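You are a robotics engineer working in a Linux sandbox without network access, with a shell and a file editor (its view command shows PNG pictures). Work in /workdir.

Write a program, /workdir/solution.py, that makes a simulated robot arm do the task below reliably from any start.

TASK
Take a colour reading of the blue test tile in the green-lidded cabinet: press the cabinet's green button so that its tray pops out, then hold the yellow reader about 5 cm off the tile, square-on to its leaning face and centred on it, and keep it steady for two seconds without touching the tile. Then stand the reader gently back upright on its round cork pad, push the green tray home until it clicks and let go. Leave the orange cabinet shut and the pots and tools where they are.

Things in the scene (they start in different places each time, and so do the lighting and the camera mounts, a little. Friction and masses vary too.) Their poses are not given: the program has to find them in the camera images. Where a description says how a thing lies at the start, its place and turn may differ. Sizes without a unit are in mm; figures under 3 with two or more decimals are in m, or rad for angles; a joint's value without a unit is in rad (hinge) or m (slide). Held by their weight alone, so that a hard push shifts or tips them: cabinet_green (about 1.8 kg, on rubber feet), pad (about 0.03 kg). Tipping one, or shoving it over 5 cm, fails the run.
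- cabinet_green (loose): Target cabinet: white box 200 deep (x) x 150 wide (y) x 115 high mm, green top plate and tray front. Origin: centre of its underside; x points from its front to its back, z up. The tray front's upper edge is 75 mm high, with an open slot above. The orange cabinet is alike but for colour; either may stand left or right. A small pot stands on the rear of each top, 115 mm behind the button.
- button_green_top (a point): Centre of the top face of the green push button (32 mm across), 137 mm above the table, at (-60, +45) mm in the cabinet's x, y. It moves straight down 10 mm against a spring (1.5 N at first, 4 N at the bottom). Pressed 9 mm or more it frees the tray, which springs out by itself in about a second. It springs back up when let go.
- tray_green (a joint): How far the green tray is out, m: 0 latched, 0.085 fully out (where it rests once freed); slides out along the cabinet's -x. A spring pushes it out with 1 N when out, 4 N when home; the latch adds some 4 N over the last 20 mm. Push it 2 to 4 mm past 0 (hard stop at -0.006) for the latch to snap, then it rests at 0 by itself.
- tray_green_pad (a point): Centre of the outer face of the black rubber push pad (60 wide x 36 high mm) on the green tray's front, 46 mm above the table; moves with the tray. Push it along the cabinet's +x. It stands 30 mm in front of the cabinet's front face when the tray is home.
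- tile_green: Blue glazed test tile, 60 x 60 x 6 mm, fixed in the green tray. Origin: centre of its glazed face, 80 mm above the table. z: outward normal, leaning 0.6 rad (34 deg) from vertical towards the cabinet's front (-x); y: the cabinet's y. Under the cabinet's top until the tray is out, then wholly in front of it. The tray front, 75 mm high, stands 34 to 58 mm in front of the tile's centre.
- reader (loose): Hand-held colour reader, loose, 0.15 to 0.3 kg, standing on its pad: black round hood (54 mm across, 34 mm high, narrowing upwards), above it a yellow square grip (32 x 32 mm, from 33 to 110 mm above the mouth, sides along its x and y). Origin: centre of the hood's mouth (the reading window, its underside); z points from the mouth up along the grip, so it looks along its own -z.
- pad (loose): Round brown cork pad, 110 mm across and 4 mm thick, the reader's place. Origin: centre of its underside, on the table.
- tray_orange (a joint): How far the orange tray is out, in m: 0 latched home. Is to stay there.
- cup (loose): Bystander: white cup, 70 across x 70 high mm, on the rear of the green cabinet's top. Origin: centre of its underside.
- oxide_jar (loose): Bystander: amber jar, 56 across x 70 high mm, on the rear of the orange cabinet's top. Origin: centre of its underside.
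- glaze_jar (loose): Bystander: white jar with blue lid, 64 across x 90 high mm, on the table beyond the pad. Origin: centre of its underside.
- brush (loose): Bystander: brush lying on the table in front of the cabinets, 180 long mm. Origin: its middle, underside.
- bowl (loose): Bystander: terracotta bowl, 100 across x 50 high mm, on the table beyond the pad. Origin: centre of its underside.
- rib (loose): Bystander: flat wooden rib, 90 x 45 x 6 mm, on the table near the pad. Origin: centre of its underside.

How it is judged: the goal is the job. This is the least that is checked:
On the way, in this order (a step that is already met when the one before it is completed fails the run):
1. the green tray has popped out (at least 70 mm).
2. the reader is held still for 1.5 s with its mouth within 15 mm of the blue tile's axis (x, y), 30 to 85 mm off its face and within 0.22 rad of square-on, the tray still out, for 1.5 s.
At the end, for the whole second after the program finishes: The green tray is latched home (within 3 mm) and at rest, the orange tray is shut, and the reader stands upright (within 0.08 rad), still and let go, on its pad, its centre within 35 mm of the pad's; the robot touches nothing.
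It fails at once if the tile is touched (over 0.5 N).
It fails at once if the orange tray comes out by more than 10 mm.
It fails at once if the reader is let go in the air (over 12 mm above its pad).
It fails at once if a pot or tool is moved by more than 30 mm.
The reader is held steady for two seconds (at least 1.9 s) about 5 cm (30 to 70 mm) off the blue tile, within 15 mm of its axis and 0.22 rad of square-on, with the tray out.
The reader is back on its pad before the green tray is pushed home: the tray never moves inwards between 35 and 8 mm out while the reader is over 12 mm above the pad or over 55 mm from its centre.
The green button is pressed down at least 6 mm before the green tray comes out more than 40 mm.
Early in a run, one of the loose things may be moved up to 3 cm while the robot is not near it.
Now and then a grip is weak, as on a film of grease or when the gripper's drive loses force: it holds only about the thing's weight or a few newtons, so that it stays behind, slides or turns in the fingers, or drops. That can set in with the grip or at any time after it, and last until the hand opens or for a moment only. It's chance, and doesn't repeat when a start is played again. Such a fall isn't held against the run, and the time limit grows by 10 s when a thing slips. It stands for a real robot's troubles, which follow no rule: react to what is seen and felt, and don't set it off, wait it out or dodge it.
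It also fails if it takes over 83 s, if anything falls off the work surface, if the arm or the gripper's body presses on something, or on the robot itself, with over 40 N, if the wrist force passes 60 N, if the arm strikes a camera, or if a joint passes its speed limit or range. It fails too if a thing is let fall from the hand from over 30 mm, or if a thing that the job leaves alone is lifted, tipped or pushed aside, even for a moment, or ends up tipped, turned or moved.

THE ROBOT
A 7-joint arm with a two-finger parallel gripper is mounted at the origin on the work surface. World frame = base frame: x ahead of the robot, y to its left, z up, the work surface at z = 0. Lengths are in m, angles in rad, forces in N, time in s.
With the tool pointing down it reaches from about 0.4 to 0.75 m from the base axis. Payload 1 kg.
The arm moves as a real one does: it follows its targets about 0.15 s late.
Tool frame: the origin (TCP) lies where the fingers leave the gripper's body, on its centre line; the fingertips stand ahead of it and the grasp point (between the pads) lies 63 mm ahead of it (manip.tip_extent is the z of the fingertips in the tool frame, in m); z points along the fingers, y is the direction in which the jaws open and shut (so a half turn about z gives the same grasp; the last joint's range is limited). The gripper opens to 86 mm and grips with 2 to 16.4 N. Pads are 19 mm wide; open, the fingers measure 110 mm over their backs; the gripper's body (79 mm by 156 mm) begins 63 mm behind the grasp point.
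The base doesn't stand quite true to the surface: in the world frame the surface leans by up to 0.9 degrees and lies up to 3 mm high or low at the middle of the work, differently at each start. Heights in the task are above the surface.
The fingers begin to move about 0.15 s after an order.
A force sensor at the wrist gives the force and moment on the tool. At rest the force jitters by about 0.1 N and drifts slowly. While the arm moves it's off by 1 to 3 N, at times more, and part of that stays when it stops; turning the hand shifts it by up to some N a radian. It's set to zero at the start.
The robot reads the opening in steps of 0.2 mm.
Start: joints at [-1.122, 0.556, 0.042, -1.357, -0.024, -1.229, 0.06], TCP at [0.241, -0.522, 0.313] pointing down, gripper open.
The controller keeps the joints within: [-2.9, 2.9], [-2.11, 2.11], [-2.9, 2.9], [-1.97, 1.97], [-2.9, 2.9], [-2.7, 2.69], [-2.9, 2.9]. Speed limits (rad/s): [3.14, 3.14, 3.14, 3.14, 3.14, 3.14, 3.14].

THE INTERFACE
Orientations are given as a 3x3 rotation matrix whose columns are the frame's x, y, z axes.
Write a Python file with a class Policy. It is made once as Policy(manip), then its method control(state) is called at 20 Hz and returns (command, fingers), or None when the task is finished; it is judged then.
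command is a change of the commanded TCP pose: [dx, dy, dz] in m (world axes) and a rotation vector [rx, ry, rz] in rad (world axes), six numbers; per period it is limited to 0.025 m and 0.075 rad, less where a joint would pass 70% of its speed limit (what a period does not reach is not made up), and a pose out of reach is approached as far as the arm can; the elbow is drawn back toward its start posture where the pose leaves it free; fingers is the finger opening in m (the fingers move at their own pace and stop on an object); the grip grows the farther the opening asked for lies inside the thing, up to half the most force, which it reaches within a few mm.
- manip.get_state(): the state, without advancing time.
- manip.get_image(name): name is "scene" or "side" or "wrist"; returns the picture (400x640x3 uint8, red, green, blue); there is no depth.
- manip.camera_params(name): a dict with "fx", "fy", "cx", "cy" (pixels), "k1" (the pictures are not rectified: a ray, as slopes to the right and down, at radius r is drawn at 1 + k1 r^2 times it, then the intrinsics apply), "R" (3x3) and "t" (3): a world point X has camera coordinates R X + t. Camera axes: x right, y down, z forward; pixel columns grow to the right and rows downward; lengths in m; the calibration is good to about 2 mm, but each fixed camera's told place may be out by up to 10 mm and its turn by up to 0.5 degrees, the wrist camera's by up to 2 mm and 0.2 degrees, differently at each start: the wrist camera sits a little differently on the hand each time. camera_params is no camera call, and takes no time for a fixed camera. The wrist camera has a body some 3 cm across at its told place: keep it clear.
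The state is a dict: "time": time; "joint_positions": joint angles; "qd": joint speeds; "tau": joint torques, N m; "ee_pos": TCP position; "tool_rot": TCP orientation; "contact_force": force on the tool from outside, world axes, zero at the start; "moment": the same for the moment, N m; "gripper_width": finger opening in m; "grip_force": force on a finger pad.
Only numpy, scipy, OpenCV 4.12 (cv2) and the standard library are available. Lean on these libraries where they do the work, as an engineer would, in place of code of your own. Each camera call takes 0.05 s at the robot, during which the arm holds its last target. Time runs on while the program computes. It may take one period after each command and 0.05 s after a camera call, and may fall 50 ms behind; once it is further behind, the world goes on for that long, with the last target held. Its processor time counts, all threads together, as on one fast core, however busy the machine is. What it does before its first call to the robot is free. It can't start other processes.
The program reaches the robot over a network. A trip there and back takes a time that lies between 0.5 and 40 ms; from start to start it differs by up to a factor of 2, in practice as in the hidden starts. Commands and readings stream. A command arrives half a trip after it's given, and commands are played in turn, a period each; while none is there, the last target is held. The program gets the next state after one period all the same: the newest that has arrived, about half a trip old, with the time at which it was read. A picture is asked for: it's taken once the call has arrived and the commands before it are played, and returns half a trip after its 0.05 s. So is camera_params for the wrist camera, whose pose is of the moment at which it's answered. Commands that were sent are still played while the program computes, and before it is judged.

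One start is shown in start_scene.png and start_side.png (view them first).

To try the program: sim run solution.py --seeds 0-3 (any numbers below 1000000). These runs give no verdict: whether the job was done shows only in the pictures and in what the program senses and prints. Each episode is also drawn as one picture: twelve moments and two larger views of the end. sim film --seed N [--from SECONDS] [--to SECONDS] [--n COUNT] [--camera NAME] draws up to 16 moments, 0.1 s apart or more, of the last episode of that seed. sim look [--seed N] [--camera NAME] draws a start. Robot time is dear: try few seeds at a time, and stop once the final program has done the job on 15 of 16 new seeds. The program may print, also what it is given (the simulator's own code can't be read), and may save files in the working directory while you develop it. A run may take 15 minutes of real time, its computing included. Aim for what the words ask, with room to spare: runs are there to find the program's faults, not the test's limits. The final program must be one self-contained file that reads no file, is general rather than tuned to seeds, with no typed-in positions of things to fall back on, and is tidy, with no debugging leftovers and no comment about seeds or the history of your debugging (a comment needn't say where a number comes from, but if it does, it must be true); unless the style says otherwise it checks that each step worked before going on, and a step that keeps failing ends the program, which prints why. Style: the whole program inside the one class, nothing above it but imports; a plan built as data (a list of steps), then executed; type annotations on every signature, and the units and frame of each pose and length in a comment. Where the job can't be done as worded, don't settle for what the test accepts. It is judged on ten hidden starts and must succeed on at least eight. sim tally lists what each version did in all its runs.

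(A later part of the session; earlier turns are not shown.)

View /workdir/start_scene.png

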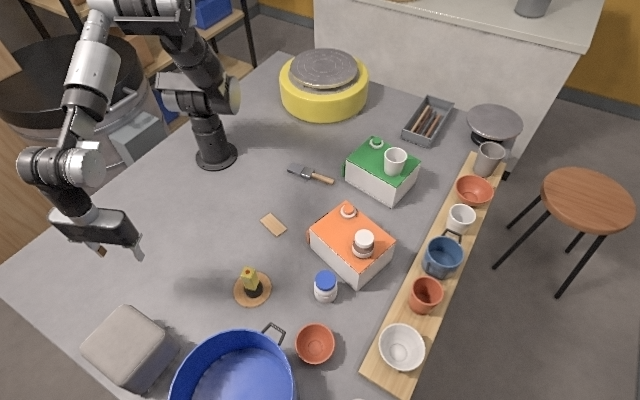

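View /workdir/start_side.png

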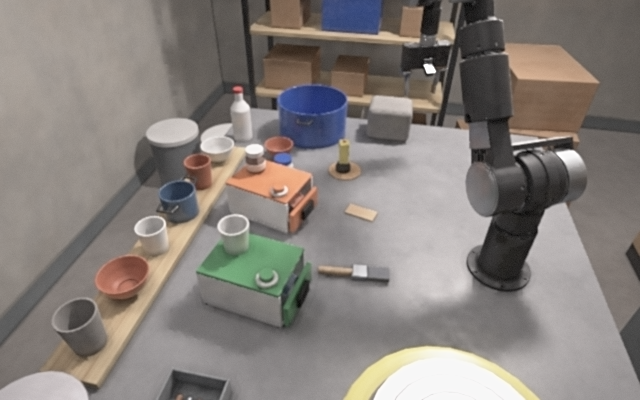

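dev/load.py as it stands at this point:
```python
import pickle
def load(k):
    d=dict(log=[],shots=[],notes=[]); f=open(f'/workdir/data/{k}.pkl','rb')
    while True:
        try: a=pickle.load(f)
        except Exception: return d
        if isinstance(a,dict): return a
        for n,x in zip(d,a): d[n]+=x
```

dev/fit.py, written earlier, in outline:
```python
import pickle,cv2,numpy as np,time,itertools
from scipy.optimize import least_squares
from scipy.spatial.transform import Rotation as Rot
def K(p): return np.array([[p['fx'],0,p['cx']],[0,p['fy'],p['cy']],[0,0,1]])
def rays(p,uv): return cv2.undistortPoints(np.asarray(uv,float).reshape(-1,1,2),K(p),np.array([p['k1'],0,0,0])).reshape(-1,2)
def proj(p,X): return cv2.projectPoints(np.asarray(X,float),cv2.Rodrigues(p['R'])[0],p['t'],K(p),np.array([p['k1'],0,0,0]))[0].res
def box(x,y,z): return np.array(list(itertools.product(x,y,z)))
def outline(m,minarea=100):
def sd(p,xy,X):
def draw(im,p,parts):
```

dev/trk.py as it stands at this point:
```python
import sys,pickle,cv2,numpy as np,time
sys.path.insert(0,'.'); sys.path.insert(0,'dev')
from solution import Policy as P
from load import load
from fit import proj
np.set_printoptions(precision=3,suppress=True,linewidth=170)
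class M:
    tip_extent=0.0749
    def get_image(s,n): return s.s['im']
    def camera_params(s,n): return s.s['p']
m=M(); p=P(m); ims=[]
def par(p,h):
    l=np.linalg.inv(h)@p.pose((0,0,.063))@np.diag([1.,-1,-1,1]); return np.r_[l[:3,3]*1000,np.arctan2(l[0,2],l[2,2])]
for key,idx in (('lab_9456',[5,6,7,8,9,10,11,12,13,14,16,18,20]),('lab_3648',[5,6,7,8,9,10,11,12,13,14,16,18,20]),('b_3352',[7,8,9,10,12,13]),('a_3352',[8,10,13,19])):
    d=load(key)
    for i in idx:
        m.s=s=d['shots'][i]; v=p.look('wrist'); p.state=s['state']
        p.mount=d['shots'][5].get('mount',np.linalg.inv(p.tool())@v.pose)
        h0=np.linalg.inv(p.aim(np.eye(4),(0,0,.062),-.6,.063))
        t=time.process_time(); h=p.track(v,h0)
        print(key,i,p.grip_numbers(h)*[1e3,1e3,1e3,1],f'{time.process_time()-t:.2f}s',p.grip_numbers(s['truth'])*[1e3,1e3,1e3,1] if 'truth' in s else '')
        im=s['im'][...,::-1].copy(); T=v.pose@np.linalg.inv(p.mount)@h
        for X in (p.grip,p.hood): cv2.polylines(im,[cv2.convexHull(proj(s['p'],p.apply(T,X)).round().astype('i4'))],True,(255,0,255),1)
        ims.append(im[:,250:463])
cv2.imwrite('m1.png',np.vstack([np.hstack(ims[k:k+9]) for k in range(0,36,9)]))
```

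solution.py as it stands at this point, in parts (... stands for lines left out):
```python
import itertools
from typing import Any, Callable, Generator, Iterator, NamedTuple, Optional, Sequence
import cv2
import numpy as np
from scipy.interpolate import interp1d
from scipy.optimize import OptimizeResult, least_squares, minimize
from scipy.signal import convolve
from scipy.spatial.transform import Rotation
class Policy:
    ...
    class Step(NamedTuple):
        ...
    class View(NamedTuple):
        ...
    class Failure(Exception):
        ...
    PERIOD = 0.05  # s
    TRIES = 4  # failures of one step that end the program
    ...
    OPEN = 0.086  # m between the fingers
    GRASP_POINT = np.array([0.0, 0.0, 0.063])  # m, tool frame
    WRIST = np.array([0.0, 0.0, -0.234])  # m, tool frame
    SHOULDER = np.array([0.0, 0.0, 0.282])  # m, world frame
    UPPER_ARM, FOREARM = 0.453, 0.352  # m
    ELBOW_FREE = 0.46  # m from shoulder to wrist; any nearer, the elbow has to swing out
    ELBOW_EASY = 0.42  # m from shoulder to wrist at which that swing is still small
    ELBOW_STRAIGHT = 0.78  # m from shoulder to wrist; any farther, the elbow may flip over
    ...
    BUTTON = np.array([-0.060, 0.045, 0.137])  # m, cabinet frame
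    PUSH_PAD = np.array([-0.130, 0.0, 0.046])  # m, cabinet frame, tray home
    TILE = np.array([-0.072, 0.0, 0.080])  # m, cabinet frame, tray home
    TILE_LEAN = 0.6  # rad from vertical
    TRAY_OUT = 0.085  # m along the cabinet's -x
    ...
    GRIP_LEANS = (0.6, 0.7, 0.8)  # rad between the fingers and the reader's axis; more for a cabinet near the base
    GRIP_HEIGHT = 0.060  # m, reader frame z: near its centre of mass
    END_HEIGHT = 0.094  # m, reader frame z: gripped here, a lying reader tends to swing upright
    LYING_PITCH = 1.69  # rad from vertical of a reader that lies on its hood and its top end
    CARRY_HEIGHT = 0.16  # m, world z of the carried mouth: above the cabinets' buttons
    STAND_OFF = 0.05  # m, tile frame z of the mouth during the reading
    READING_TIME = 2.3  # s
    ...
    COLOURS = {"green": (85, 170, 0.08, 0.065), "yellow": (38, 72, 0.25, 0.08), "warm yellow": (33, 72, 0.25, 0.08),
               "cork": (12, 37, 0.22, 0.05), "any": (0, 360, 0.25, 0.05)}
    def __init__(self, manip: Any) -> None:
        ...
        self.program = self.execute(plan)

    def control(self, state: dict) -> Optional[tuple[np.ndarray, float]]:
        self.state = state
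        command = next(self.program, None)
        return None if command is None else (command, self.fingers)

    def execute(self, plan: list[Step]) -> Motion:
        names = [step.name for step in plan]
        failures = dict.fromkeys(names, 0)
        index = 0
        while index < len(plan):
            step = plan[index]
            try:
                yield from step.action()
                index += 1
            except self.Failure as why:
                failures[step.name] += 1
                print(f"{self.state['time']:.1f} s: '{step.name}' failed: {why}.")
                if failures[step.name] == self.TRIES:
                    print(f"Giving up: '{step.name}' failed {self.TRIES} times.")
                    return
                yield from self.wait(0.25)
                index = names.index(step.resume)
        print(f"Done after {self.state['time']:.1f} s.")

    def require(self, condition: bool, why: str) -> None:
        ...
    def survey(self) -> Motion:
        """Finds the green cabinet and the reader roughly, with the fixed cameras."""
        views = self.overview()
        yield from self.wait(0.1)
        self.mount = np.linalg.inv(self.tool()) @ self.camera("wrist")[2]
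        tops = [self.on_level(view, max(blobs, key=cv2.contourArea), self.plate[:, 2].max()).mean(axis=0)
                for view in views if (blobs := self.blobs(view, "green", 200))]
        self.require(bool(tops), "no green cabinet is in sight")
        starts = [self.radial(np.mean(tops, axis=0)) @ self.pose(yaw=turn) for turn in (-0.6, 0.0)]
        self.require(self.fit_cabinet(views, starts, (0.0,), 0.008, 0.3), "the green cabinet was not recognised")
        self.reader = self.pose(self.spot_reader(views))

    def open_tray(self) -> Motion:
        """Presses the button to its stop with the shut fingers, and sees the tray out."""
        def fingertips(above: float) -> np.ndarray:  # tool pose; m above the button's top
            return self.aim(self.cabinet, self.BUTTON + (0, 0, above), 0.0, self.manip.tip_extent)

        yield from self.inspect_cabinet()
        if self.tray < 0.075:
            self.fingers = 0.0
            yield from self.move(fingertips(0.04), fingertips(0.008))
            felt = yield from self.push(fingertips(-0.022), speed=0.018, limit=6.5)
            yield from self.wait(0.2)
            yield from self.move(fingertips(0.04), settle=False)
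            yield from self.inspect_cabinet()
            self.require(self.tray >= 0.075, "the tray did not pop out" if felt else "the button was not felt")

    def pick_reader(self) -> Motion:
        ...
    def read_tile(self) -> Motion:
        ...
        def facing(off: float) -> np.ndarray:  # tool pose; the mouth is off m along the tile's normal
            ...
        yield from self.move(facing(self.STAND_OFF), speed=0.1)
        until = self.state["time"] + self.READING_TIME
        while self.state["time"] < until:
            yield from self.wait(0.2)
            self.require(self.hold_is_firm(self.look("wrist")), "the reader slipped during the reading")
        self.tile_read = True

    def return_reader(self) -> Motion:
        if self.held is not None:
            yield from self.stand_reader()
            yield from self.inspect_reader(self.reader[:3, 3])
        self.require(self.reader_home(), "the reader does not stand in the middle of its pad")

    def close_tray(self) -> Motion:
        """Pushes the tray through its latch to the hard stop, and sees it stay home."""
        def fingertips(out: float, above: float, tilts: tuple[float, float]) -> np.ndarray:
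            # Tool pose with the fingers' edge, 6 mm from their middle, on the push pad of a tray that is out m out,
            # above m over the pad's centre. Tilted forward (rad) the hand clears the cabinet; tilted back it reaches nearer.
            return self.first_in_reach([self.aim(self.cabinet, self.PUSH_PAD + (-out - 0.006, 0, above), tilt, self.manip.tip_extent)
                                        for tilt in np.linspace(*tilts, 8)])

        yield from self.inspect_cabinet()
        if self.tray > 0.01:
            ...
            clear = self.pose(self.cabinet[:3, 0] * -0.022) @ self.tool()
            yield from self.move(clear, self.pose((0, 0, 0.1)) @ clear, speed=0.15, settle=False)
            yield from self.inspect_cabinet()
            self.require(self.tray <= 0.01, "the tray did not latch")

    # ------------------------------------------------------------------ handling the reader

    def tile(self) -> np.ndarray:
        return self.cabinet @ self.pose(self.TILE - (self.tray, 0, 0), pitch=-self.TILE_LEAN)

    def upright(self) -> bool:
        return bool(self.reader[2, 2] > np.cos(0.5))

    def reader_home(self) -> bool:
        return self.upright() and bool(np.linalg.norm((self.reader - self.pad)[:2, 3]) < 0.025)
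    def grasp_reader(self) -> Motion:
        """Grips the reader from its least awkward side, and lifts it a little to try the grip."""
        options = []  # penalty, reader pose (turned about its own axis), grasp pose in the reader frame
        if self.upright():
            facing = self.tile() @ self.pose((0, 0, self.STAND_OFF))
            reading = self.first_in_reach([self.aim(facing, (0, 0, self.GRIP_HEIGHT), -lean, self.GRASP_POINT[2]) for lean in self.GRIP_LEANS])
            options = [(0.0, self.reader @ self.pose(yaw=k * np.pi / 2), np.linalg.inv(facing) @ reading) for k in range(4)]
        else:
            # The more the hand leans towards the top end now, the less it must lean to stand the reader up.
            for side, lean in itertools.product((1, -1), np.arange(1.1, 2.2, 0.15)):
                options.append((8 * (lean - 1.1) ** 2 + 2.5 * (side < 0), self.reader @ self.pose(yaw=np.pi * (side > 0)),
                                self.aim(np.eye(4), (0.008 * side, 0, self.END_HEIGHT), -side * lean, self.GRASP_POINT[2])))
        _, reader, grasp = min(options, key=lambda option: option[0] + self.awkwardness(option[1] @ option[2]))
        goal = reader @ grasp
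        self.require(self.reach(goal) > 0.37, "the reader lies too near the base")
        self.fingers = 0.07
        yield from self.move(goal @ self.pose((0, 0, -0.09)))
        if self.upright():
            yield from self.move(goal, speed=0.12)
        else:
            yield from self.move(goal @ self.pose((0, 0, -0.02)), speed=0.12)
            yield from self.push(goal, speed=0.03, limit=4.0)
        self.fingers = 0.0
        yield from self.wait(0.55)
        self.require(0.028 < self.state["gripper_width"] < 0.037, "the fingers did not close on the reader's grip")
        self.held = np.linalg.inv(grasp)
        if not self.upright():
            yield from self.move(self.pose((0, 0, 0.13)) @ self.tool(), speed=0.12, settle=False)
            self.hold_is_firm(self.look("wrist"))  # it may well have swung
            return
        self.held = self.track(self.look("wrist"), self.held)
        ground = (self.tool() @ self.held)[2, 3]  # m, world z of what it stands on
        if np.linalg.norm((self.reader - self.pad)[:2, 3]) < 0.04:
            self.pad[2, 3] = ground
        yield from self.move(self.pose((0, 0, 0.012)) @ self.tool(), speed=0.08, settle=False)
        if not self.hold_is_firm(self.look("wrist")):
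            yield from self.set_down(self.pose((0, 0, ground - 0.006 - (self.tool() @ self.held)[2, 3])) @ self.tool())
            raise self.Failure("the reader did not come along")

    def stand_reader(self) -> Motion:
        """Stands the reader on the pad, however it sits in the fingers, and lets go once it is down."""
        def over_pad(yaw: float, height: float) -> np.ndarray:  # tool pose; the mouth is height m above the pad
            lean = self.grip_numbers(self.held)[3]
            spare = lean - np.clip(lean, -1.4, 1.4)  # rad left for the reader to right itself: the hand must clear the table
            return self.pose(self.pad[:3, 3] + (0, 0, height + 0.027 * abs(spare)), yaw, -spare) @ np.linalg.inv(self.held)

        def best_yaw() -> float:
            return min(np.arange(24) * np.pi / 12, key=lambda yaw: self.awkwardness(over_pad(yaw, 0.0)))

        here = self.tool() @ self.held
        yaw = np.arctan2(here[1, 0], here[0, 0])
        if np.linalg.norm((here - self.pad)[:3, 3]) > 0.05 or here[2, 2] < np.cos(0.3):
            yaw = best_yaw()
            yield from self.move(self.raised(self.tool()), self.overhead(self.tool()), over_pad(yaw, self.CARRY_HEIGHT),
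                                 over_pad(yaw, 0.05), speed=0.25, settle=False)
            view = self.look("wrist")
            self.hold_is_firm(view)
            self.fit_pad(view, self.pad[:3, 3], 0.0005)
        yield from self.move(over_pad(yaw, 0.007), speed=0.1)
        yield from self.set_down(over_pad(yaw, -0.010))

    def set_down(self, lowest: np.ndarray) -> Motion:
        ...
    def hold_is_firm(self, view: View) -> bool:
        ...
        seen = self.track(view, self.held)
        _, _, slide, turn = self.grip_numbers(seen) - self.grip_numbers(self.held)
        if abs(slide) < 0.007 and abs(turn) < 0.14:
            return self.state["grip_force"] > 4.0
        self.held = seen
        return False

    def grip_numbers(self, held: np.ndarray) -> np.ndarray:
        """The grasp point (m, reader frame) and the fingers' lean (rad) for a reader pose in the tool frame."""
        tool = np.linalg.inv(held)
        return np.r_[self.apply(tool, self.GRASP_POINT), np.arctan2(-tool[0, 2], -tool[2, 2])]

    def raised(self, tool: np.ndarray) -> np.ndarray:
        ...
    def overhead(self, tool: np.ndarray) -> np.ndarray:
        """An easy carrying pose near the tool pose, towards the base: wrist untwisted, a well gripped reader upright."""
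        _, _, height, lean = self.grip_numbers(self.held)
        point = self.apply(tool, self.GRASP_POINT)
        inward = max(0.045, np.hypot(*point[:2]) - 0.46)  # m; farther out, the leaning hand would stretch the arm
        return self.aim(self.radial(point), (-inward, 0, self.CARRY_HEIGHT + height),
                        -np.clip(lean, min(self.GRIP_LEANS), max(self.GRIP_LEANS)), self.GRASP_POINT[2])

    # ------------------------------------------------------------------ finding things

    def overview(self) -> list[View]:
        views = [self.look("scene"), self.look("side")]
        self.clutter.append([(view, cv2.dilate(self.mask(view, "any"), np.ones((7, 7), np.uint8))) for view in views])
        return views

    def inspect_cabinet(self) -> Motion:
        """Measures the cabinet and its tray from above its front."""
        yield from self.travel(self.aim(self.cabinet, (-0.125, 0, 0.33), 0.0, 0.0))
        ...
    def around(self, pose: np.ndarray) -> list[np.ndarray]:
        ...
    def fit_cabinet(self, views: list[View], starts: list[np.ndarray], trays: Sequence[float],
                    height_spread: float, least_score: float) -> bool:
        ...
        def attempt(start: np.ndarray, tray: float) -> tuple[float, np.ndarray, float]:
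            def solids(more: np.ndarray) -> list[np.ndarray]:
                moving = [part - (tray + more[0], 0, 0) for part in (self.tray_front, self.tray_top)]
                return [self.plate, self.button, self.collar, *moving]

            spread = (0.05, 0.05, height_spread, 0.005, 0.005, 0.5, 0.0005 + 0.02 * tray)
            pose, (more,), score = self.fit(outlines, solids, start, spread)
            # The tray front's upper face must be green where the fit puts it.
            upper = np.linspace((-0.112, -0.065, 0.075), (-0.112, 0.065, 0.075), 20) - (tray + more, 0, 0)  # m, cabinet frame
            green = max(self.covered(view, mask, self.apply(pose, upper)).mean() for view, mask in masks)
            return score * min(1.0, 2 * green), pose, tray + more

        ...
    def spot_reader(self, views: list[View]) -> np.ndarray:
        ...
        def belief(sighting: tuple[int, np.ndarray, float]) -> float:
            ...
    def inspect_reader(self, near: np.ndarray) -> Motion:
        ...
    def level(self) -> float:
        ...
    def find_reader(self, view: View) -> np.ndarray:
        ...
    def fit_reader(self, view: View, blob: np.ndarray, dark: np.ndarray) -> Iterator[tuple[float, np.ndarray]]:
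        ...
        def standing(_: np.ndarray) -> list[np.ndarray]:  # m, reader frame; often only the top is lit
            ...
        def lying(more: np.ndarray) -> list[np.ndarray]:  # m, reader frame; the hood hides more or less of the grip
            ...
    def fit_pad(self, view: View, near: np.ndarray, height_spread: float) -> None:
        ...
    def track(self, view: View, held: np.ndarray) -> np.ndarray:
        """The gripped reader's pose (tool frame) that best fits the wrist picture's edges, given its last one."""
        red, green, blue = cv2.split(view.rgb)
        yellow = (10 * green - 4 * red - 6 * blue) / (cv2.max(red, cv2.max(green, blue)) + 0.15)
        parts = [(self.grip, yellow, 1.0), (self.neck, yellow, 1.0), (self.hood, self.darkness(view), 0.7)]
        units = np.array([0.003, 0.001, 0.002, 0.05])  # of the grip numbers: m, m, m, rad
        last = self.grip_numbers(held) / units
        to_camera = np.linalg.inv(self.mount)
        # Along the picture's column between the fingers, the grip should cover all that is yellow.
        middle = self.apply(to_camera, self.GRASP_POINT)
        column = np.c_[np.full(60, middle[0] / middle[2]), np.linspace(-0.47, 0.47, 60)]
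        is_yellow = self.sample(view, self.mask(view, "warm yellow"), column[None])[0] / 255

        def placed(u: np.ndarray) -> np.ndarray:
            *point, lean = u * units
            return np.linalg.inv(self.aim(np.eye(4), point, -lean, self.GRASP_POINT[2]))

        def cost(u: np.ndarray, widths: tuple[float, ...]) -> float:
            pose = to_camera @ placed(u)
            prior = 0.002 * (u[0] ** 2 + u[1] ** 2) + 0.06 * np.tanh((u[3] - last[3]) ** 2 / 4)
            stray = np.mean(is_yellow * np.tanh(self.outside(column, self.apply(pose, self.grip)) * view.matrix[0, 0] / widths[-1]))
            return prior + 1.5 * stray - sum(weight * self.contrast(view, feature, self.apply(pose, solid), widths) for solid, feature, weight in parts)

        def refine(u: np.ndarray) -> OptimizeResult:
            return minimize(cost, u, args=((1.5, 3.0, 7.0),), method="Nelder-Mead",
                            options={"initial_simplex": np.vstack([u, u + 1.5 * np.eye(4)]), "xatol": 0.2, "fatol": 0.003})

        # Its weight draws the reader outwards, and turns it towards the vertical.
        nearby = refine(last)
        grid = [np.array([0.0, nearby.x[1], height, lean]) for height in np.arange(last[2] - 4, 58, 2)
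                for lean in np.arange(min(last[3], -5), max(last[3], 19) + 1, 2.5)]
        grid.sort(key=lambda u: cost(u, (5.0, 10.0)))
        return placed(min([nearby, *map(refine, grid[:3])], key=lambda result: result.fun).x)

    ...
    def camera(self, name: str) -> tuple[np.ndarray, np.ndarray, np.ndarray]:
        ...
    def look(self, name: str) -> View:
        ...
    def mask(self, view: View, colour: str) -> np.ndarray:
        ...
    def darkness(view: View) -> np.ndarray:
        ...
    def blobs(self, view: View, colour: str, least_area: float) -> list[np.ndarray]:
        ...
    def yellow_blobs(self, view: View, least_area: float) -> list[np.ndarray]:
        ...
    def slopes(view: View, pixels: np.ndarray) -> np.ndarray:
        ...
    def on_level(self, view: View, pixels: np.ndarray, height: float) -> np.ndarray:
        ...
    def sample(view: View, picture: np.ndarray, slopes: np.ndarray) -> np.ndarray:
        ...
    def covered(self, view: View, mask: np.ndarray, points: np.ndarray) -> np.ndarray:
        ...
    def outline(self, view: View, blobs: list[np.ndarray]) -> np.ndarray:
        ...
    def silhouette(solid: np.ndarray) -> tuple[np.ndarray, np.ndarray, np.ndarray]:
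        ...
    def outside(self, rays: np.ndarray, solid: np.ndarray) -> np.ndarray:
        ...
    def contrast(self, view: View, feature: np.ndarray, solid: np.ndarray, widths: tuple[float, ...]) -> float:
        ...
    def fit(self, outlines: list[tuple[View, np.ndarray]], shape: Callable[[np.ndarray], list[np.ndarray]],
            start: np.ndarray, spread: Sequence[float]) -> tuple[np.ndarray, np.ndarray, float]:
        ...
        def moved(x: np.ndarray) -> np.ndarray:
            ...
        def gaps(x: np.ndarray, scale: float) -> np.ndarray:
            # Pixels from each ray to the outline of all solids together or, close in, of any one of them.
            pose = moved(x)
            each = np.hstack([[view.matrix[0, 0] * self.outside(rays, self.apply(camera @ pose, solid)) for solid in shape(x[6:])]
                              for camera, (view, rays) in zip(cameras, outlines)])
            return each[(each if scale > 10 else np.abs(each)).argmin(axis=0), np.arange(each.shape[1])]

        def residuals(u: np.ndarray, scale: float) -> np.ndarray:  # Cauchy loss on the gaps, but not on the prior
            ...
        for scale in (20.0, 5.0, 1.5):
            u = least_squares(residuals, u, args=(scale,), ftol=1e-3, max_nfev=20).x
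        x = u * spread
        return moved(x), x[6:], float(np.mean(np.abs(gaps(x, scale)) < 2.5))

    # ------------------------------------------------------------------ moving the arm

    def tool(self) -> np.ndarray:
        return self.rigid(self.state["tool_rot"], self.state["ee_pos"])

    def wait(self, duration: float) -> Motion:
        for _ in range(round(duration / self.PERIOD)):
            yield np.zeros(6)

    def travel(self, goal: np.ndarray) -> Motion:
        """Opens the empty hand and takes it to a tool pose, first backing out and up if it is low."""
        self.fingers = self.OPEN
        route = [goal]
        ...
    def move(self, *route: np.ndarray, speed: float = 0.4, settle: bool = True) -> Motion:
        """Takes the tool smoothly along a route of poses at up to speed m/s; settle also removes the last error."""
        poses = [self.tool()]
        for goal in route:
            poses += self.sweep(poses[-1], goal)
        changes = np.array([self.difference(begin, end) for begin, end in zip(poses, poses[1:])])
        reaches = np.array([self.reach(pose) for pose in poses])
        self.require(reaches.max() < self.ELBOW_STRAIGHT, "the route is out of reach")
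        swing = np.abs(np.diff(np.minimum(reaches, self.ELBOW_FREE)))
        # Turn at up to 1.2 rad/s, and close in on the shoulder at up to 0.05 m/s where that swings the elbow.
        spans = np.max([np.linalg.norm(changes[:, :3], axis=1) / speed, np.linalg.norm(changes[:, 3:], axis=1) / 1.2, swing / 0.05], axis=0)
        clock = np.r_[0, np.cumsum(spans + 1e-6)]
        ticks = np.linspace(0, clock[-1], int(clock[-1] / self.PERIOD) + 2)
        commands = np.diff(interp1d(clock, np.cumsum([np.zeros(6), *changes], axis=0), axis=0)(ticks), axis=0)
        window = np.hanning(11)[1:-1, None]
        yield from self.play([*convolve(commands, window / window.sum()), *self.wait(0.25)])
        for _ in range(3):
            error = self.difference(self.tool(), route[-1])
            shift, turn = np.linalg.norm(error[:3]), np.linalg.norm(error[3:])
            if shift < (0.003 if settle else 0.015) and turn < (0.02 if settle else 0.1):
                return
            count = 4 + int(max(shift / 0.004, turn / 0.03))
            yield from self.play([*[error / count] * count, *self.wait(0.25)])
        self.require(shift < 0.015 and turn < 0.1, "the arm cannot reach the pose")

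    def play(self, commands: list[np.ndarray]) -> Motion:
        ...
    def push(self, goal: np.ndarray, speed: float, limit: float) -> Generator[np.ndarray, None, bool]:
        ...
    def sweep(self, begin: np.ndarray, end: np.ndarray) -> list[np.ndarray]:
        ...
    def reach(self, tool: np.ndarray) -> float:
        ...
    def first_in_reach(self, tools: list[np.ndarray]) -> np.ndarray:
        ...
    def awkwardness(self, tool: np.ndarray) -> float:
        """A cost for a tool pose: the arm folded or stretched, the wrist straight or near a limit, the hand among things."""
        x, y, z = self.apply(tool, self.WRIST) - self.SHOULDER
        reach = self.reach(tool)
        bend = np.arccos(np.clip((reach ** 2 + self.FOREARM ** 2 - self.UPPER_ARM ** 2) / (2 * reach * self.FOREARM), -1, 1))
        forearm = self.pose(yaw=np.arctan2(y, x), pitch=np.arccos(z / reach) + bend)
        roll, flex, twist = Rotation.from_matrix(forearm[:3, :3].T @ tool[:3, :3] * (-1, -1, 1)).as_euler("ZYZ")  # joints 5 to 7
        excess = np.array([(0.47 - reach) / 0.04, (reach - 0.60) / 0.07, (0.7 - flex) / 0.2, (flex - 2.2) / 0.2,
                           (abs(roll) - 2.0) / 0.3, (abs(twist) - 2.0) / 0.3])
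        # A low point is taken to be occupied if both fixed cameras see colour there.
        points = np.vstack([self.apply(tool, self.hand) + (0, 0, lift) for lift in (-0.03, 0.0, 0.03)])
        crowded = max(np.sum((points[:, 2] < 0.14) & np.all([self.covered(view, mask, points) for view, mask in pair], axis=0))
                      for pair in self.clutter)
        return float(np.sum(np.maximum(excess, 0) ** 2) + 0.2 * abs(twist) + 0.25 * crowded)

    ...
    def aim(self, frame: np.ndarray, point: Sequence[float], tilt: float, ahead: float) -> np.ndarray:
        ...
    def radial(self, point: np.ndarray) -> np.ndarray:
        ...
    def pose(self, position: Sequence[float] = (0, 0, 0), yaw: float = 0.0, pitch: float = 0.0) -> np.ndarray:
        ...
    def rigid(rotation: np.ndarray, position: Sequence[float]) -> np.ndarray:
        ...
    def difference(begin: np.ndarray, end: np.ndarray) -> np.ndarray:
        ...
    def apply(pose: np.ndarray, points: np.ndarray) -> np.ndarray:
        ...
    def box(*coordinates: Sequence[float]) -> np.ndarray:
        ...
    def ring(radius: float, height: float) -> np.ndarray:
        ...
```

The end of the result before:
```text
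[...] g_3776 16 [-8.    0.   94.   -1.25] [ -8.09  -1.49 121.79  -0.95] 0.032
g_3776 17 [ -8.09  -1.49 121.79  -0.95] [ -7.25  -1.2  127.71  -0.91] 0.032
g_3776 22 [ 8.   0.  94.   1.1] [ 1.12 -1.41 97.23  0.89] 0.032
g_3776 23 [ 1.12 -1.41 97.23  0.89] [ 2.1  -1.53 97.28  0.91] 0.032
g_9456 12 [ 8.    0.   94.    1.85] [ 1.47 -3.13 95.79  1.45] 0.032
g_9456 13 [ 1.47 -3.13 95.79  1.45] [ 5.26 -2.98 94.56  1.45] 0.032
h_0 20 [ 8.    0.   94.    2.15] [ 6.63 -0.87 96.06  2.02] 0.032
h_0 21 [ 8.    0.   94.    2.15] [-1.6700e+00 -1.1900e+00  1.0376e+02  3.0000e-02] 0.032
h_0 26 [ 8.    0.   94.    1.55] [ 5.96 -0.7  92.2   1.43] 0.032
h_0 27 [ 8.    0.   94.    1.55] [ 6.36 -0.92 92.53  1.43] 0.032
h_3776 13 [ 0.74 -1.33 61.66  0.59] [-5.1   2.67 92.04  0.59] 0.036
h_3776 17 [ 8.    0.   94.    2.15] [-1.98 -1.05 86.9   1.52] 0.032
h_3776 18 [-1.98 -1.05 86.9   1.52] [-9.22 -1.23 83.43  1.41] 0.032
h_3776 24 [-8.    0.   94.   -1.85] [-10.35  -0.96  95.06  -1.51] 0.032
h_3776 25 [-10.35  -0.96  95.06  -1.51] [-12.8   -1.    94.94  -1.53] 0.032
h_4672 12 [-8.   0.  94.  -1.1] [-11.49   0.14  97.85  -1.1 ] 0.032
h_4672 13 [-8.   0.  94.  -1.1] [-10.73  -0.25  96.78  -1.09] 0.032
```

```bash
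cd /workdir && cat > dev/trk3.py <<'E'
import sys,cv2,numpy as np,time
sys.path.insert(0,'.'); sys.path.insert(0,'dev')
from solution import Policy as P
from load import load
from fit import proj
np.set_printoptions(precision=2,suppress=True,linewidth=170)
class M:
    tip_extent=0.0749
    def get_image(s,n): return s.s['im']
    def camera_params(s,n): return s.s['p']
m=M(); p=P(m); ims=[]
C=[('d_3648',[15,16,17],.005,1.85),('d_3664',[12,13],-.005,-1.7),('d_4672',[15,17],.005,2.15),('d_4672',[23,25],-.005,-1.55),('g_2656',[17,18],.008,2.15),('g_3776',[22,23],.008,1.1),
('g_9456',[12,13],.008,1.85),('h_0',[20,21],.008,2.15),('h_0',[26,27],.008,1.55),('h_3776',[17,18],.008,2.15),('h_3776',[24,25],-.008,-1.85),('h_4672',[12,13],-.008,-1.1),('g_2656',[13],0,0),('g_0',[8],0,0)]
for key,idx,x,l0 in C:
    d=load(key); h=np.linalg.inv(p.aim(np.eye(4),(x,0,.094 if l0 else .061),-(l0 or .6),.063))
    for i in idx:
        m.s=s=d['shots'][i]; v=p.look('wrist'); p.mount=s['mount']; t=time.process_time()
        h=p.track(v,h)
        print(key,i,p.grip_numbers(h)*[1e3,1e3,1e3,1],round(time.process_time()-t,2))
        im=s['im'][...,::-1].copy(); T=v.pose@np.linalg.inv(p.mount)@h
        for X in (p.grip,p.hood): cv2.polylines(im,[cv2.convexHull(proj(s['p'],p.apply(T,X)).round().astype('i4'))],True,(255,0,255),2)
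        ims.append(cv2.putText(im[:,240:520].copy(),f'{key[:6]}:{i}',(2,390),0,.6,(0,0,255),2))
ims+=[ims[0]*0]*(-len(ims)%9)
A=np.vstack([np.hstack(ims[k:k+9]) for k in range(0,len(ims),9)]); cv2.imwrite('m1.png',cv2.resize(A,None,fx=.78,fy=.78,interpolation=cv2.INTER_AREA))
E
python3 - <<'E'
exec(open('/workdir/dev/ed.py').read())
rep('self.require(reaches.max() < self.ELBOW_STRAIGHT, "the route is out of reach")','self.require(reaches.max() <= max(reaches[0], self.ELBOW_STRAIGHT), "the route is out of reach")')
rep('''            prior = 0.002 * (u[0] ** 2 + u[1] ** 2) + 0.06 * np.tanh((u[3] - last[3]) ** 2 / 4)''',
'''            prior = 0.002 * (u[0] ** 2 + u[1] ** 2) + 0.06 * np.tanh((u[3] - last[3]) ** 2 / 4)''')
rep('''        grid.sort(key=lambda u: cost(u, (5.0, 10.0)))
        return placed(min([nearby, *map(refine, grid[:3])], key=lambda result: result.fun).x)''','''        grid.sort(key=lambda u: cost(u, (5.0, 10.0)))
        return placed(min([nearby, *map(refine, grid[:3])], key=lambda result: result.fun).x)''')
rep("np.array([0.0, nearby.x[1], height, lean])","np.array([last[0], last[1], height, lean])")
save()
E
python3 dev/trk3.py
```

View /workdir/m1.png

```text
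d_3648 15 [-0.23 -2.14 96.51  1.82] 0.17
d_3648 16 [ 2.01 -1.85 97.17  1.02] 0.14
d_3648 17 [ 2.   -1.99 97.62  1.02] 0.11
d_3664 12 [-5.65  0.1  99.53 -1.7 ] 0.13
d_3664 13 [-4.04 -0.67 98.68 -1.71] 0.13
d_4672 15 [ 2.88 -1.25 88.77  2.11] 0.17
d_4672 17 [ -4.02  -1.   100.3    1.86] 0.16
d_4672 23 [-2.6   0.06 93.34 -1.58] 0.13
d_4672 25 [-5.93  0.04 94.12 -1.59] 0.14
g_2656 17 [  0.47  -0.5  102.27   1.32] 0.21
g_2656 18 [  2.28  -0.4  102.02   1.33] 0.15
g_3776 22 [ 1.12 -1.41 97.23  0.89] 0.2
g_3776 23 [ 1.84 -1.52 97.39  0.91] 0.12
g_9456 12 [ 2.56 -2.98 95.9   1.45] 0.19
g_9456 13 [ 5.3  -2.97 94.53  1.45] 0.17
h_0 20 [ 6.63 -0.87 96.06  2.02] 0.18
h_0 21 [ 7.12 -0.91 95.91  2.01] 0.13
h_0 26 [ 5.91 -0.76 92.22  1.43] 0.16
h_0 27 [ 6.47 -0.83 92.48  1.43] 0.13
h_3776 17 [ 7.55 -1.08 92.89  1.79] 0.16
h_3776 18 [ 8.46 -1.4  90.43  1.78] 0.12
h_3776 24 [-11.02  -0.74  95.94  -1.48] 0.16
h_3776 25 [-11.73  -0.96  95.22  -1.5 ] 0.13
h_4672 12 [-11.27   0.09  97.68  -1.1 ] 0.13
h_4672 13 [-10.84  -0.21  96.83  -1.09] 0.13
g_2656 13 [-0.35 -0.13 79.57  0.86] 0.17
g_0 8 [-2.21 -0.56 72.74  0.58] 0.17
```

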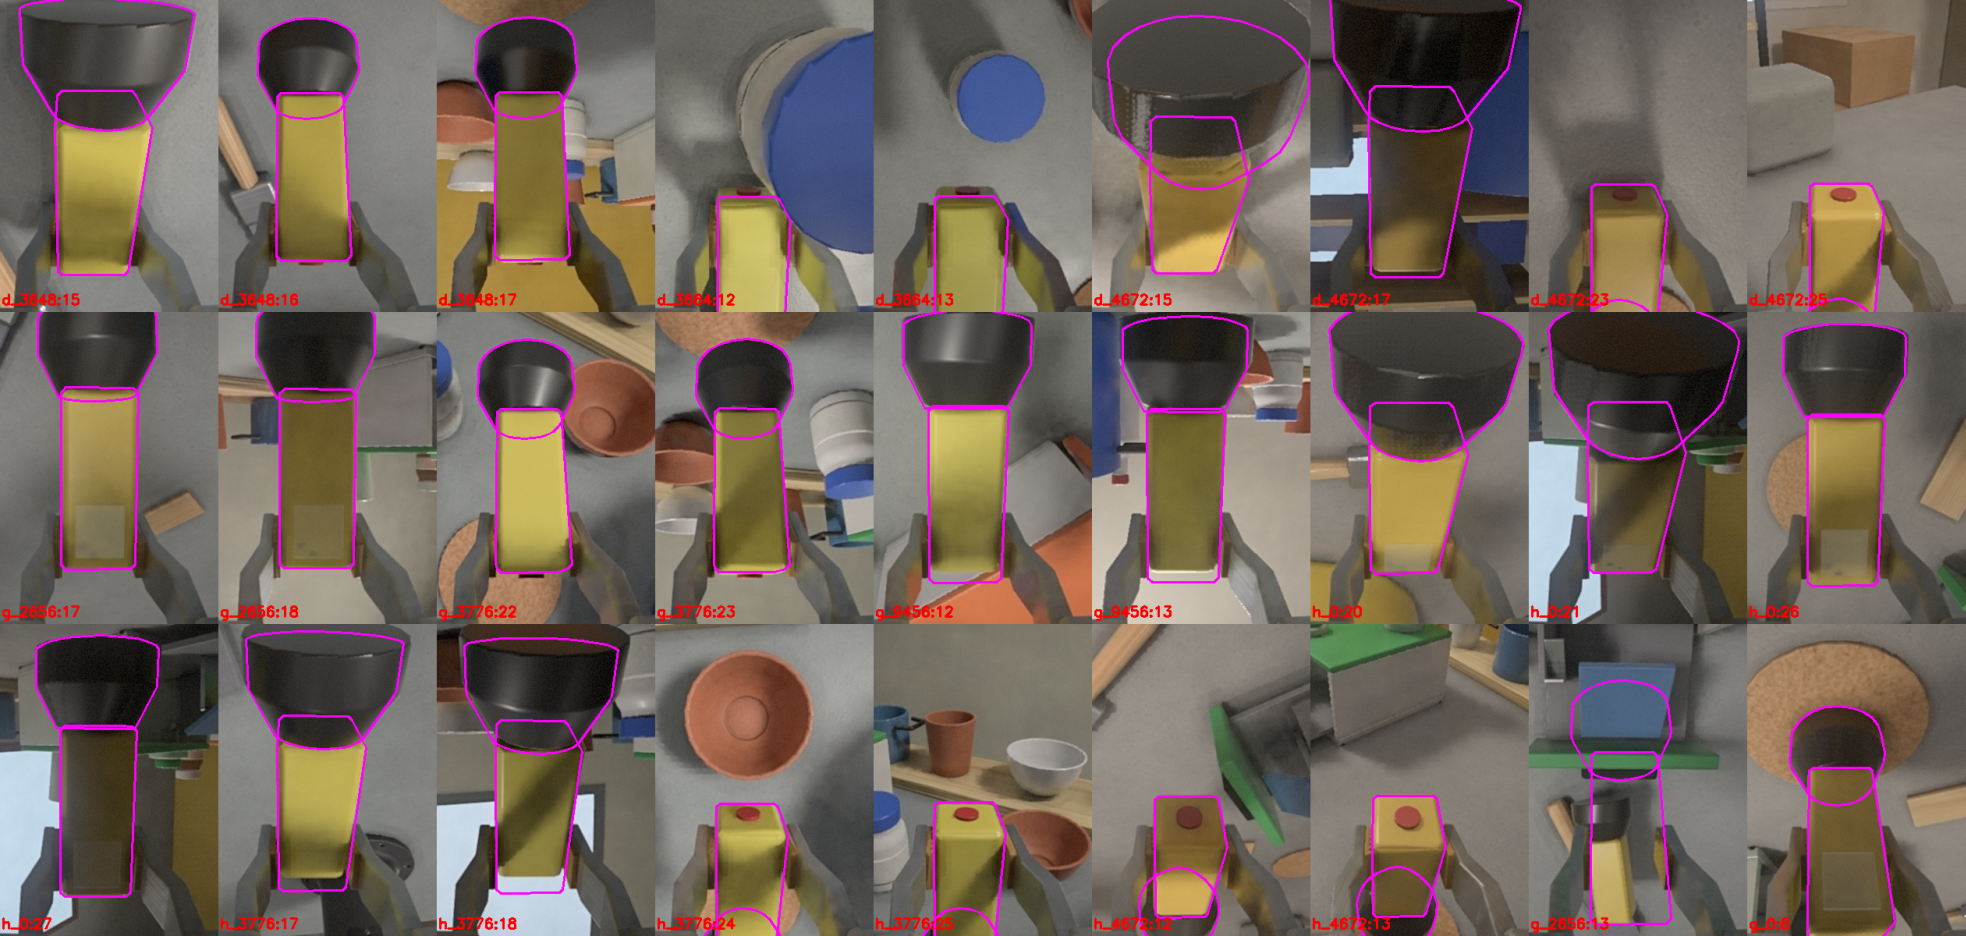

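```bash
cd /workdir && python3 - <<'E'
exec(open('/workdir/dev/ed.py').read())
rep('''            self.hold_is_firm(self.look("wrist"))  # it may well have swung''','''            self.held = self.track(self.look("wrist"), self.held)  # it may well have swung''')
save()
E
python3 dev/trk.py; awk 'length>120{print FILENAME":"NR": "length": "$0}' solution.py
```

```text
lab_9456 5 [-1.628 -2.597 69.716  0.604] 0.20s [ 0.   0.  62.   0.6]
lab_9456 6 [ 3.511 -2.508 85.075  0.613] 0.15s [ 5.   0.  75.   0.6]
lab_9456 7 [-2.597 -3.43  98.742  0.572] 0.20s [ 0.    0.   95.    0.55]
lab_9456 8 [-4.414 -2.729 87.182  0.218] 0.22s [-4.   0.  80.   0.2]
lab_9456 9 [-2.135 -2.708 72.018  0.043] 0.21s [-0.    0.   65.    0.05]
lab_9456 10 [ -0.867  -2.822 112.532   0.318] 0.27s [  0.    0.  105.    0.3]
lab_9456 11 [-3.593 -3.153 90.943  0.922] 0.24s [-0.   0.  85.   0.9]
lab_9456 12 [-2.355 -3.343 90.026  1.145] 0.26s [ 0.    0.   85.    1.15]
lab_9456 13 [  0.867  -2.933 105.835   0.596] 0.19s [ 0.   0.  95.   0.6]
lab_9456 14 [ -1.056  -2.789 106.075   0.564] 0.23s 
lab_9456 16 [-1.507 -3.037 99.512  0.614] 0.19s 
lab_9456 18 [  0.936  -2.475 101.425   0.198] 0.16s 
lab_9456 20 [  1.269  -2.751 102.945  -0.142] 0.14s 
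lab_3648 5 [ 3.993 -2.055 62.675  0.588] 0.18s [ 0.   0.  62.   0.6]
lab_3648 6 [ 7.974 -1.913 75.783  0.594] 0.19s [ 5.   0.  75.   0.6]
lab_3648 7 [ 4.518 -1.781 96.011  0.597] 0.17s [ 0.    0.   95.    0.55]
lab_3648 8 [-4.444 -1.944 84.724  0.218] 0.21s [-4.   0.  80.   0.2]
lab_3648 9 [ 1.501 -1.916 66.128  0.072] 0.19s [-0.    0.   65.    0.05]
lab_3648 10 [  1.668  -2.291 105.827   0.322] 0.25s [  0.    0.  105.    0.3]
lab_3648 11 [-0.626 -2.619 86.434  0.908] 0.18s [-0.   0.  85.   0.9]
lab_3648 12 [-0.96  -2.366 86.852  1.132] 0.19s [ 0.    0.   85.    1.15]
lab_3648 13 [ 3.454 -2.706 99.971  0.586] 0.17s [ 0.   0.  95.   0.6]
lab_3648 14 [ 0.42  -1.812 94.665  0.538] 0.18s 
lab_3648 16 [ 0.368 -1.766 95.258  0.367] 0.17s 
lab_3648 18 [ 2.869 -1.504 97.406  0.048] 0.16s 
lab_3648 20 [ 3.291 -1.509 98.025  0.048] 0.15s 
b_3352 7 [ 3.999 -3.149 64.183  0.605] 0.15s 
b_3352 8 [ 1.921 -3.285 62.327  0.645] 0.15s 
b_3352 9 [ 4.07  -2.311 65.167  0.591] 0.15s 
b_3352 10 [ 0.665 -2.404 61.816  0.743] 0.17s 
b_3352 12 [ 4.442 -2.697 65.196  0.578] 0.19s 
b_3352 13 [ 2.218 -3.047 62.935  0.587] 0.17s 
a_3352 8 [ 2.145 -0.626 58.562  0.621] 0.17s 
a_3352 10 [ 3.281  0.629 60.024  0.603] 0.17s 
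a_3352 13 [ 3.647 -0.345 60.089  0.594] 0.18s 
a_3352 19 [ 3.229 -0.507 59.829  0.606] 0.16s 
solution.py:190: 123:         yield from self.move(self.raised(self.tool()), self.overhead(facing(0.09)), facing(0.09), speed=0.25, settle=False)
solution.py:211: 125:             # above m over the pad's centre. Tilted forward (rad) the hand clears the cabinet; tilted back it reaches nearer.
solution.py:212: 133:             return self.first_in_reach([self.aim(self.cabinet, self.PUSH_PAD + (-out - 0.006, 0, above), tilt, self.manip.tip_extent)
solution.py:246: 143:             reading = self.first_in_reach([self.aim(facing, (0, 0, self.GRIP_HEIGHT), -lean, self.GRASP_POINT[2]) for lean in self.GRIP_LEANS])
solution.py:247: 124:             options = [(0.0, self.reader @ self.pose(yaw=k * np.pi / 2), np.linalg.inv(facing) @ reading) for k in range(4)]
solution.py:251: 122:                 options.append((8 * (lean - 1.1) ** 2 + 2.5 * (side < 0), self.reader @ self.pose(yaw=np.pi * (side > 0)),
solution.py:252: 124:                                 self.aim(np.eye(4), (0.008 * side, 0, self.END_HEIGHT), -side * lean, self.GRASP_POINT[2])))
solution.py:284: 125:             spare = lean - np.clip(lean, -1.4, 1.4)  # rad left for the reader to right itself: the hand must clear the table
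solution.py:285: 123:             return self.pose(self.pad[:3, 3] + (0, 0, height + 0.027 * abs(spare)), yaw, -spare) @ np.linalg.inv(self.held)
solution.py:327: 121:         """An easy carrying pose near the tool pose, towards the base: wrist untwisted, a well gripped reader upright."""
solution.py:365: 126:             upper = np.linspace((-0.112, -0.065, 0.075), (-0.112, 0.065, 0.075), 20) - (tray + more, 0, 0)  # m, cabinet frame
solution.py:461: 123:             pad, _, score = self.fit([(view, self.outline(view, [blob]))], lambda _: [self.disc], self.pose((x, y, level)),
solution.py:486: 132:             stray = np.mean(is_yellow * np.tanh(self.outside(column, self.apply(pose, self.grip)) * view.matrix[0, 0] / widths[-1]))
solution.py:487: 152:             return prior + 1.5 * stray - sum(weight * self.contrast(view, feature, self.apply(pose, solid), widths) for solid, feature, weight in parts)
solution.py:491: 123:                             options={"initial_simplex": np.vstack([u, u + 1.5 * np.eye(4)]), "xatol": 0.2, "fatol": 0.003})
solution.py:518: 129:         return cv2.inRange(cv2.merge([hue, saturation, saturation * value]), (low, least_saturation, least_chroma), (high, 2, 2))
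solution.py:605: 130:             each = np.hstack([[view.matrix[0, 0] * self.outside(rays, self.apply(camera @ pose, solid)) for solid in shape(x[6:])]
solution.py:647: 140:         spans = np.max([np.linalg.norm(changes[:, :3], axis=1) / speed, np.linalg.norm(changes[:, 3:], axis=1) / 1.2, swing / 0.05], axis=0)
solution.py:703: 125:         """A cost for a tool pose: the arm folded or stretched, the wrist straight or near a limit, the hand among things."""
solution.py:706: 125:         bend = np.arccos(np.clip((reach ** 2 + self.FOREARM ** 2 - self.UPPER_ARM ** 2) / (2 * reach * self.FOREARM), -1, 1))
solution.py:708: 129:         roll, flex, twist = Rotation.from_matrix(forearm[:3, :3].T @ tool[:3, :3] * (-1, -1, 1)).as_euler("ZYZ")  # joints 5 to 7
solution.py:713: 127:         crowded = max(np.sum((points[:, 2] < 0.14) & np.all([self.covered(view, mask, points) for view, mask in pair], axis=0))
solution.py:720: 130:         """The tool pose that points down the frame's z, tilted (rad) towards its x, at a point (m, in that frame) ahead m off."""
solution.py:729: 128:         return self.rigid(cv2.Rodrigues(np.array([0.0, 0.0, yaw]))[0] @ cv2.Rodrigues(np.array([0.0, pitch, 0.0]))[0], position)
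```

```bash
cd /workdir && python3 - <<'E'
exec(open('/workdir/dev/ed.py').read())
rep('''        yield from self.move(self.raised(self.tool()), self.overhead(facing(0.09)), facing(0.09), speed=0.25, settle=False)
''','''        before = facing(0.09)
        yield from self.move(self.raised(self.tool()), self.overhead(before), before, speed=0.25, settle=False)
''')
rep('''    def return_reader(self) -> Motion:
''','''    def return_reader(self) -> Motion:
        """Stands the reader on its pad, and sees it standing there."""
''')
between("            # Tool pose with the fingers' edge","        yield from self.inspect_cabinet()\n        if self.tray > 0.01",'''            # Tool pose with the fingers' edge, 6 mm from their middle, on the push pad of a tray that is out m out,
            # above m over its centre. Tilted forward (rad) the hand clears the cabinet; tilted back it reaches nearer.
            point = self.PUSH_PAD + (-out - 0.006, 0, above)  # m, cabinet frame
            return self.first_in_reach([self.aim(self.cabinet, point, tilt, self.manip.tip_extent)
                                        for tilt in np.linspace(*tilts, 8)])

''')
between("            reading = self.first_in_reach(","        _, reader, grasp = min(",'''            reading = self.first_in_reach([self.gripping(facing, (0, 0, self.GRIP_HEIGHT), lean)
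                                           for lean in self.GRIP_LEANS])
            for quarter in range(4):
                options.append((0.0, self.reader @ self.pose(yaw=quarter * np.pi / 2), np.linalg.inv(facing) @ reading))
        else:
            # The more the hand leans towards the top end now, the less it must lean to stand the reader up.
            for side, lean in itertools.product((1, -1), np.arange(1.1, 2.2, 0.15)):
                penalty = 8 * (lean - 1.1) ** 2 + 2.5 * (side < 0)
                grasp = self.gripping(np.eye(4), (0.008 * side, 0, self.END_HEIGHT), side * lean)
                options.append((penalty, self.reader @ self.pose(yaw=np.pi * (side > 0)), grasp))
''')
between("            spare = lean - np.clip","        def best_yaw",'''            spare = lean - np.clip(lean, -1.4, 1.4)  # rad left for it to right itself: the hand must clear the table
            mouth = self.pad[:3, 3] + (0, 0, height + 0.027 * abs(spare))
            return self.pose(mouth, yaw, -spare) @ np.linalg.inv(self.held)

''')
between("        def best_yaw","        here = self.tool() @ self.held","")
rep("            yaw = best_yaw()\n","            yaw = min(np.arange(24) * np.pi / 12, key=lambda turn: self.awkwardness(over_pad(turn, 0.0)))\n")
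rep('''    def grip_numbers(self''','''    def gripping(self, reader: np.ndarray, point: Sequence[float], lean: float) -> np.ndarray:
        """The tool pose that grips a reader at a point (m, reader frame), leaning (rad) from its axis."""
        return self.aim(reader, point, -lean, self.GRASP_POINT[2])

    def grip_numbers(self''')
rep('"""An easy carrying pose near the tool pose, towards the base: wrist untwisted, a well gripped reader upright."""','"""An easy carrying pose on the base\'s side of a tool pose: wrist untwisted, a well gripped reader upright."""')
rep('''        return self.aim(self.radial(point), (-inward, 0, self.CARRY_HEIGHT + height),
                        -np.clip(lean, min(self.GRIP_LEANS), max(self.GRIP_LEANS)), self.GRASP_POINT[2])''','''        return self.gripping(self.radial(point), (-inward, 0, self.CARRY_HEIGHT + height),
                             np.clip(lean, min(self.GRIP_LEANS), max(self.GRIP_LEANS)))''')
rep("return np.linalg.inv(self.aim(np.eye(4), point, -lean, self.GRASP_POINT[2]))","return np.linalg.inv(self.gripping(np.eye(4), point, lean))")
rep('''            # The tray front's upper face must be green where the fit puts it.
            upper = np.linspace((-0.112, -0.065, 0.075), (-0.112, 0.065, 0.075), 20) - (tray + more, 0, 0)  # m, cabinet frame
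''','''            # The tray front's upper face (m, cabinet frame) must be green where the fit puts it.
            upper = np.linspace((-0.112, -0.065, 0.075), (-0.112, 0.065, 0.075), 20) - (tray + more, 0, 0)
''')
rep('''            pad, _, score = self.fit([(view, self.outline(view, [blob]))], lambda _: [self.disc], self.pose((x, y, level)),
                                     (0.05, 0.05, height_spread, 0.003, 0.003, 0.003))''','''            pad, _, score = self.fit([(view, self.outline(view, [blob]))], lambda _: [self.disc],
                                     self.pose((x, y, level)), (0.05, 0.05, height_spread, 0.003, 0.003, 0.003))''')
between("            stray = np.mean(","        def refine",'''            gaps = self.outside(column, self.apply(pose, self.grip)) * view.matrix[0, 0]  # pixels
            stray = np.mean(is_yellow * np.tanh(gaps / widths[-1]))
            edges = sum(weight * self.contrast(view, feature, self.apply(pose, solid), widths)
                        for solid, feature, weight in parts)
            return prior + 1.5 * stray - edges

''')
between("            return minimize(cost","        # Its weight draws",'''            options = {"initial_simplex": np.vstack([u, u + 1.5 * np.eye(4)]), "xatol": 0.2, "fatol": 0.003}
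            return minimize(cost, u, args=((1.5, 3.0, 7.0),), method="Nelder-Mead", options=options)

''')
rep('''        nearby = refine(last)
''','')
rep('''        return placed(min([nearby, *map(refine, grid[:3])], key=lambda result: result.fun).x)''','''        return placed(min(map(refine, [last, *grid[:3]]), key=lambda result: result.fun).x)''')
rep('''        return cv2.inRange(cv2.merge([hue, saturation, saturation * value]), (low, least_saturation, least_chroma), (high, 2, 2))''',
'''        channels = cv2.merge([hue, saturation, saturation * value])
        return cv2.inRange(channels, (low, least_saturation, least_chroma), (high, 2, 2))''')
rep('''            pose = moved(x)
            each = np.hstack([[view.matrix[0, 0] * self.outside(rays, self.apply(camera @ pose, solid)) for solid in shape(x[6:])]
                              for camera, (view, rays) in zip(cameras, outlines)])''','''            pose, solids = moved(x), shape(x[6:])
            each = np.hstack([[view.matrix[0, 0] * self.outside(rays, self.apply(camera @ pose, solid))
                               for solid in solids] for camera, (view, rays) in zip(cameras, outlines)])''')
rep('''        spans = np.max([np.linalg.norm(changes[:, :3], axis=1) / speed, np.linalg.norm(changes[:, 3:], axis=1) / 1.2, swing / 0.05], axis=0)''',
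'''        shifts, turns = np.linalg.norm(changes[:, :3], axis=1), np.linalg.norm(changes[:, 3:], axis=1)
        spans = np.max([shifts / speed, turns / 1.2, swing / 0.05], axis=0)  # s''')
between('        """A cost for a tool pose',"        excess = np.array(",'''        """A cost for a tool pose: arm folded or stretched, wrist straight or near a limit, hand among things."""
        x, y, z = self.apply(tool, self.WRIST) - self.SHOULDER
        reach = self.reach(tool)
        cosine = (reach ** 2 + self.FOREARM ** 2 - self.UPPER_ARM ** 2) / (2 * reach * self.FOREARM)
        forearm = self.pose(yaw=np.arctan2(y, x), pitch=np.arccos(z / reach) + np.arccos(np.clip(cosine, -1, 1)))
        wrist = Rotation.from_matrix(forearm[:3, :3].T @ tool[:3, :3] * (-1, -1, 1))
        roll, flex, twist = wrist.as_euler("ZYZ")  # rad, joints 5 to 7
''')
between("        crowded = max(","        return float(np.sum(np.maximum(excess",'''        coloured = [np.all([self.covered(view, mask, points) for view, mask in pair], axis=0) for pair in self.clutter]
        crowded = np.sum(np.array(coloured) & (points[:, 2] < 0.14), axis=1).max()
''')
rep('''"""The tool pose that points down the frame's z, tilted (rad) towards its x, at a point (m, in that frame) ahead m off."""''',
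'''"""The tool pose that points down a frame's z, tilted (rad) towards its x, at a point that lies ahead m off.

        The point is in m, in that frame.
        """''')
rep('''        return self.rigid(cv2.Rodrigues(np.array([0.0, 0.0, yaw]))[0] @ cv2.Rodrigues(np.array([0.0, pitch, 0.0]))[0], position)''',
'''        rotation = cv2.Rodrigues(np.array([0.0, 0.0, yaw]))[0] @ cv2.Rodrigues(np.array([0.0, pitch, 0.0]))[0]
        return self.rigid(rotation, position)''')
rep('''        """Finds the green cabinet and the reader roughly, with the fixed cameras."""''','''        """Finds the green cabinet and the reader roughly, with the fixed cameras."""''')
rep('''    def overview(self) -> list[View]:
''','''    def overview(self) -> list[View]:
        """Takes both fixed cameras' pictures, and notes where they show coloured things."""
''')
rep('''    def tile(self) -> np.ndarray:
''','''    def tile(self) -> np.ndarray:
        """The blue tile's pose: it is fixed in the tray."""
''')
rep('''    def tool(self) -> np.ndarray:
''','''    def tool(self) -> np.ndarray:
        """The tool's pose as last read."""
''')
rep('''    def wait(self, duration: float) -> Motion:
''','''    def wait(self, duration: float) -> Motion:
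        """Holds the target for duration s."""
''')
rep('''    def execute(self, plan: list[Step]) -> Motion:
''','''    def execute(self, plan: list[Step]) -> Motion:
        """Runs the steps in turn, going back after a failure, until all are done or one keeps failing."""
''')
save()
E
awk 'length>120{print FILENAME":"NR": "length": "$0}' solution.py; python3 - <<'E'
import ast,re
src=open('/workdir/solution.py').read(); t=ast.parse(src)
print([type(n).__name__ for n in t.body])
for n in ast.walk(t):
    if isinstance(n,ast.FunctionDef):
        if n.returns is None or any(a.annotation is None and a.arg!='self' for a in n.args.args) or (n.args.vararg and n.args.vararg.annotation is None): print('unannotated',n.name)
        if len(re.findall(r'\b'+n.name+r'\b',src))<2: print('unused',n.name)
for c in set(re.findall(r'\b[A-Z][A-Z_]{2,}\b',src))|set(re.findall(r'self\.(\w+) =',src)):
    if len(re.findall(r'\b'+c+r'\b',src))<2: print('once',c)
E
python3 dev/trk3.py | head -4; python3 dev/iklying.py 1 | cut -c1-200 | tail -12; python3 -m pyflakes solution.py 2>&1 | head
```

```text
['Import', 'ImportFrom', 'Import', 'Import', 'ImportFrom', 'ImportFrom', 'ImportFrom', 'ImportFrom', 'ClassDef']
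unused __init__
once BORDER_REPLICATE
once MORPH_OPEN
once INTER_LINEAR
once ZYZ
once CHAIN_APPROX_NONE
once RETR_EXTERNAL
d_3648 15 [-0.23 -2.14 96.51  1.82] 0.17
d_3648 16 [ 2.01 -1.85 97.17  1.02] 0.13
d_3648 17 [ 2.   -1.99 97.62  1.02] 0.11
d_3664 12 [-5.65  0.1  99.53 -1.7 ] 0.14
Traceback (most recent call last):
  File "/workdir/dev/iklying.py", line 8, in <module>
    a=Arm(d); p=P(a); drive(p,a,p.survey()); r=p.spot_reader(); p.tray=0.085; p.pad=p.pose((r[0],r[1],0.004))
                                               ~~~~~~~~~~~~~^^
TypeError: Policy.spot_reader() missing 1 required positional argument: 'views'
```

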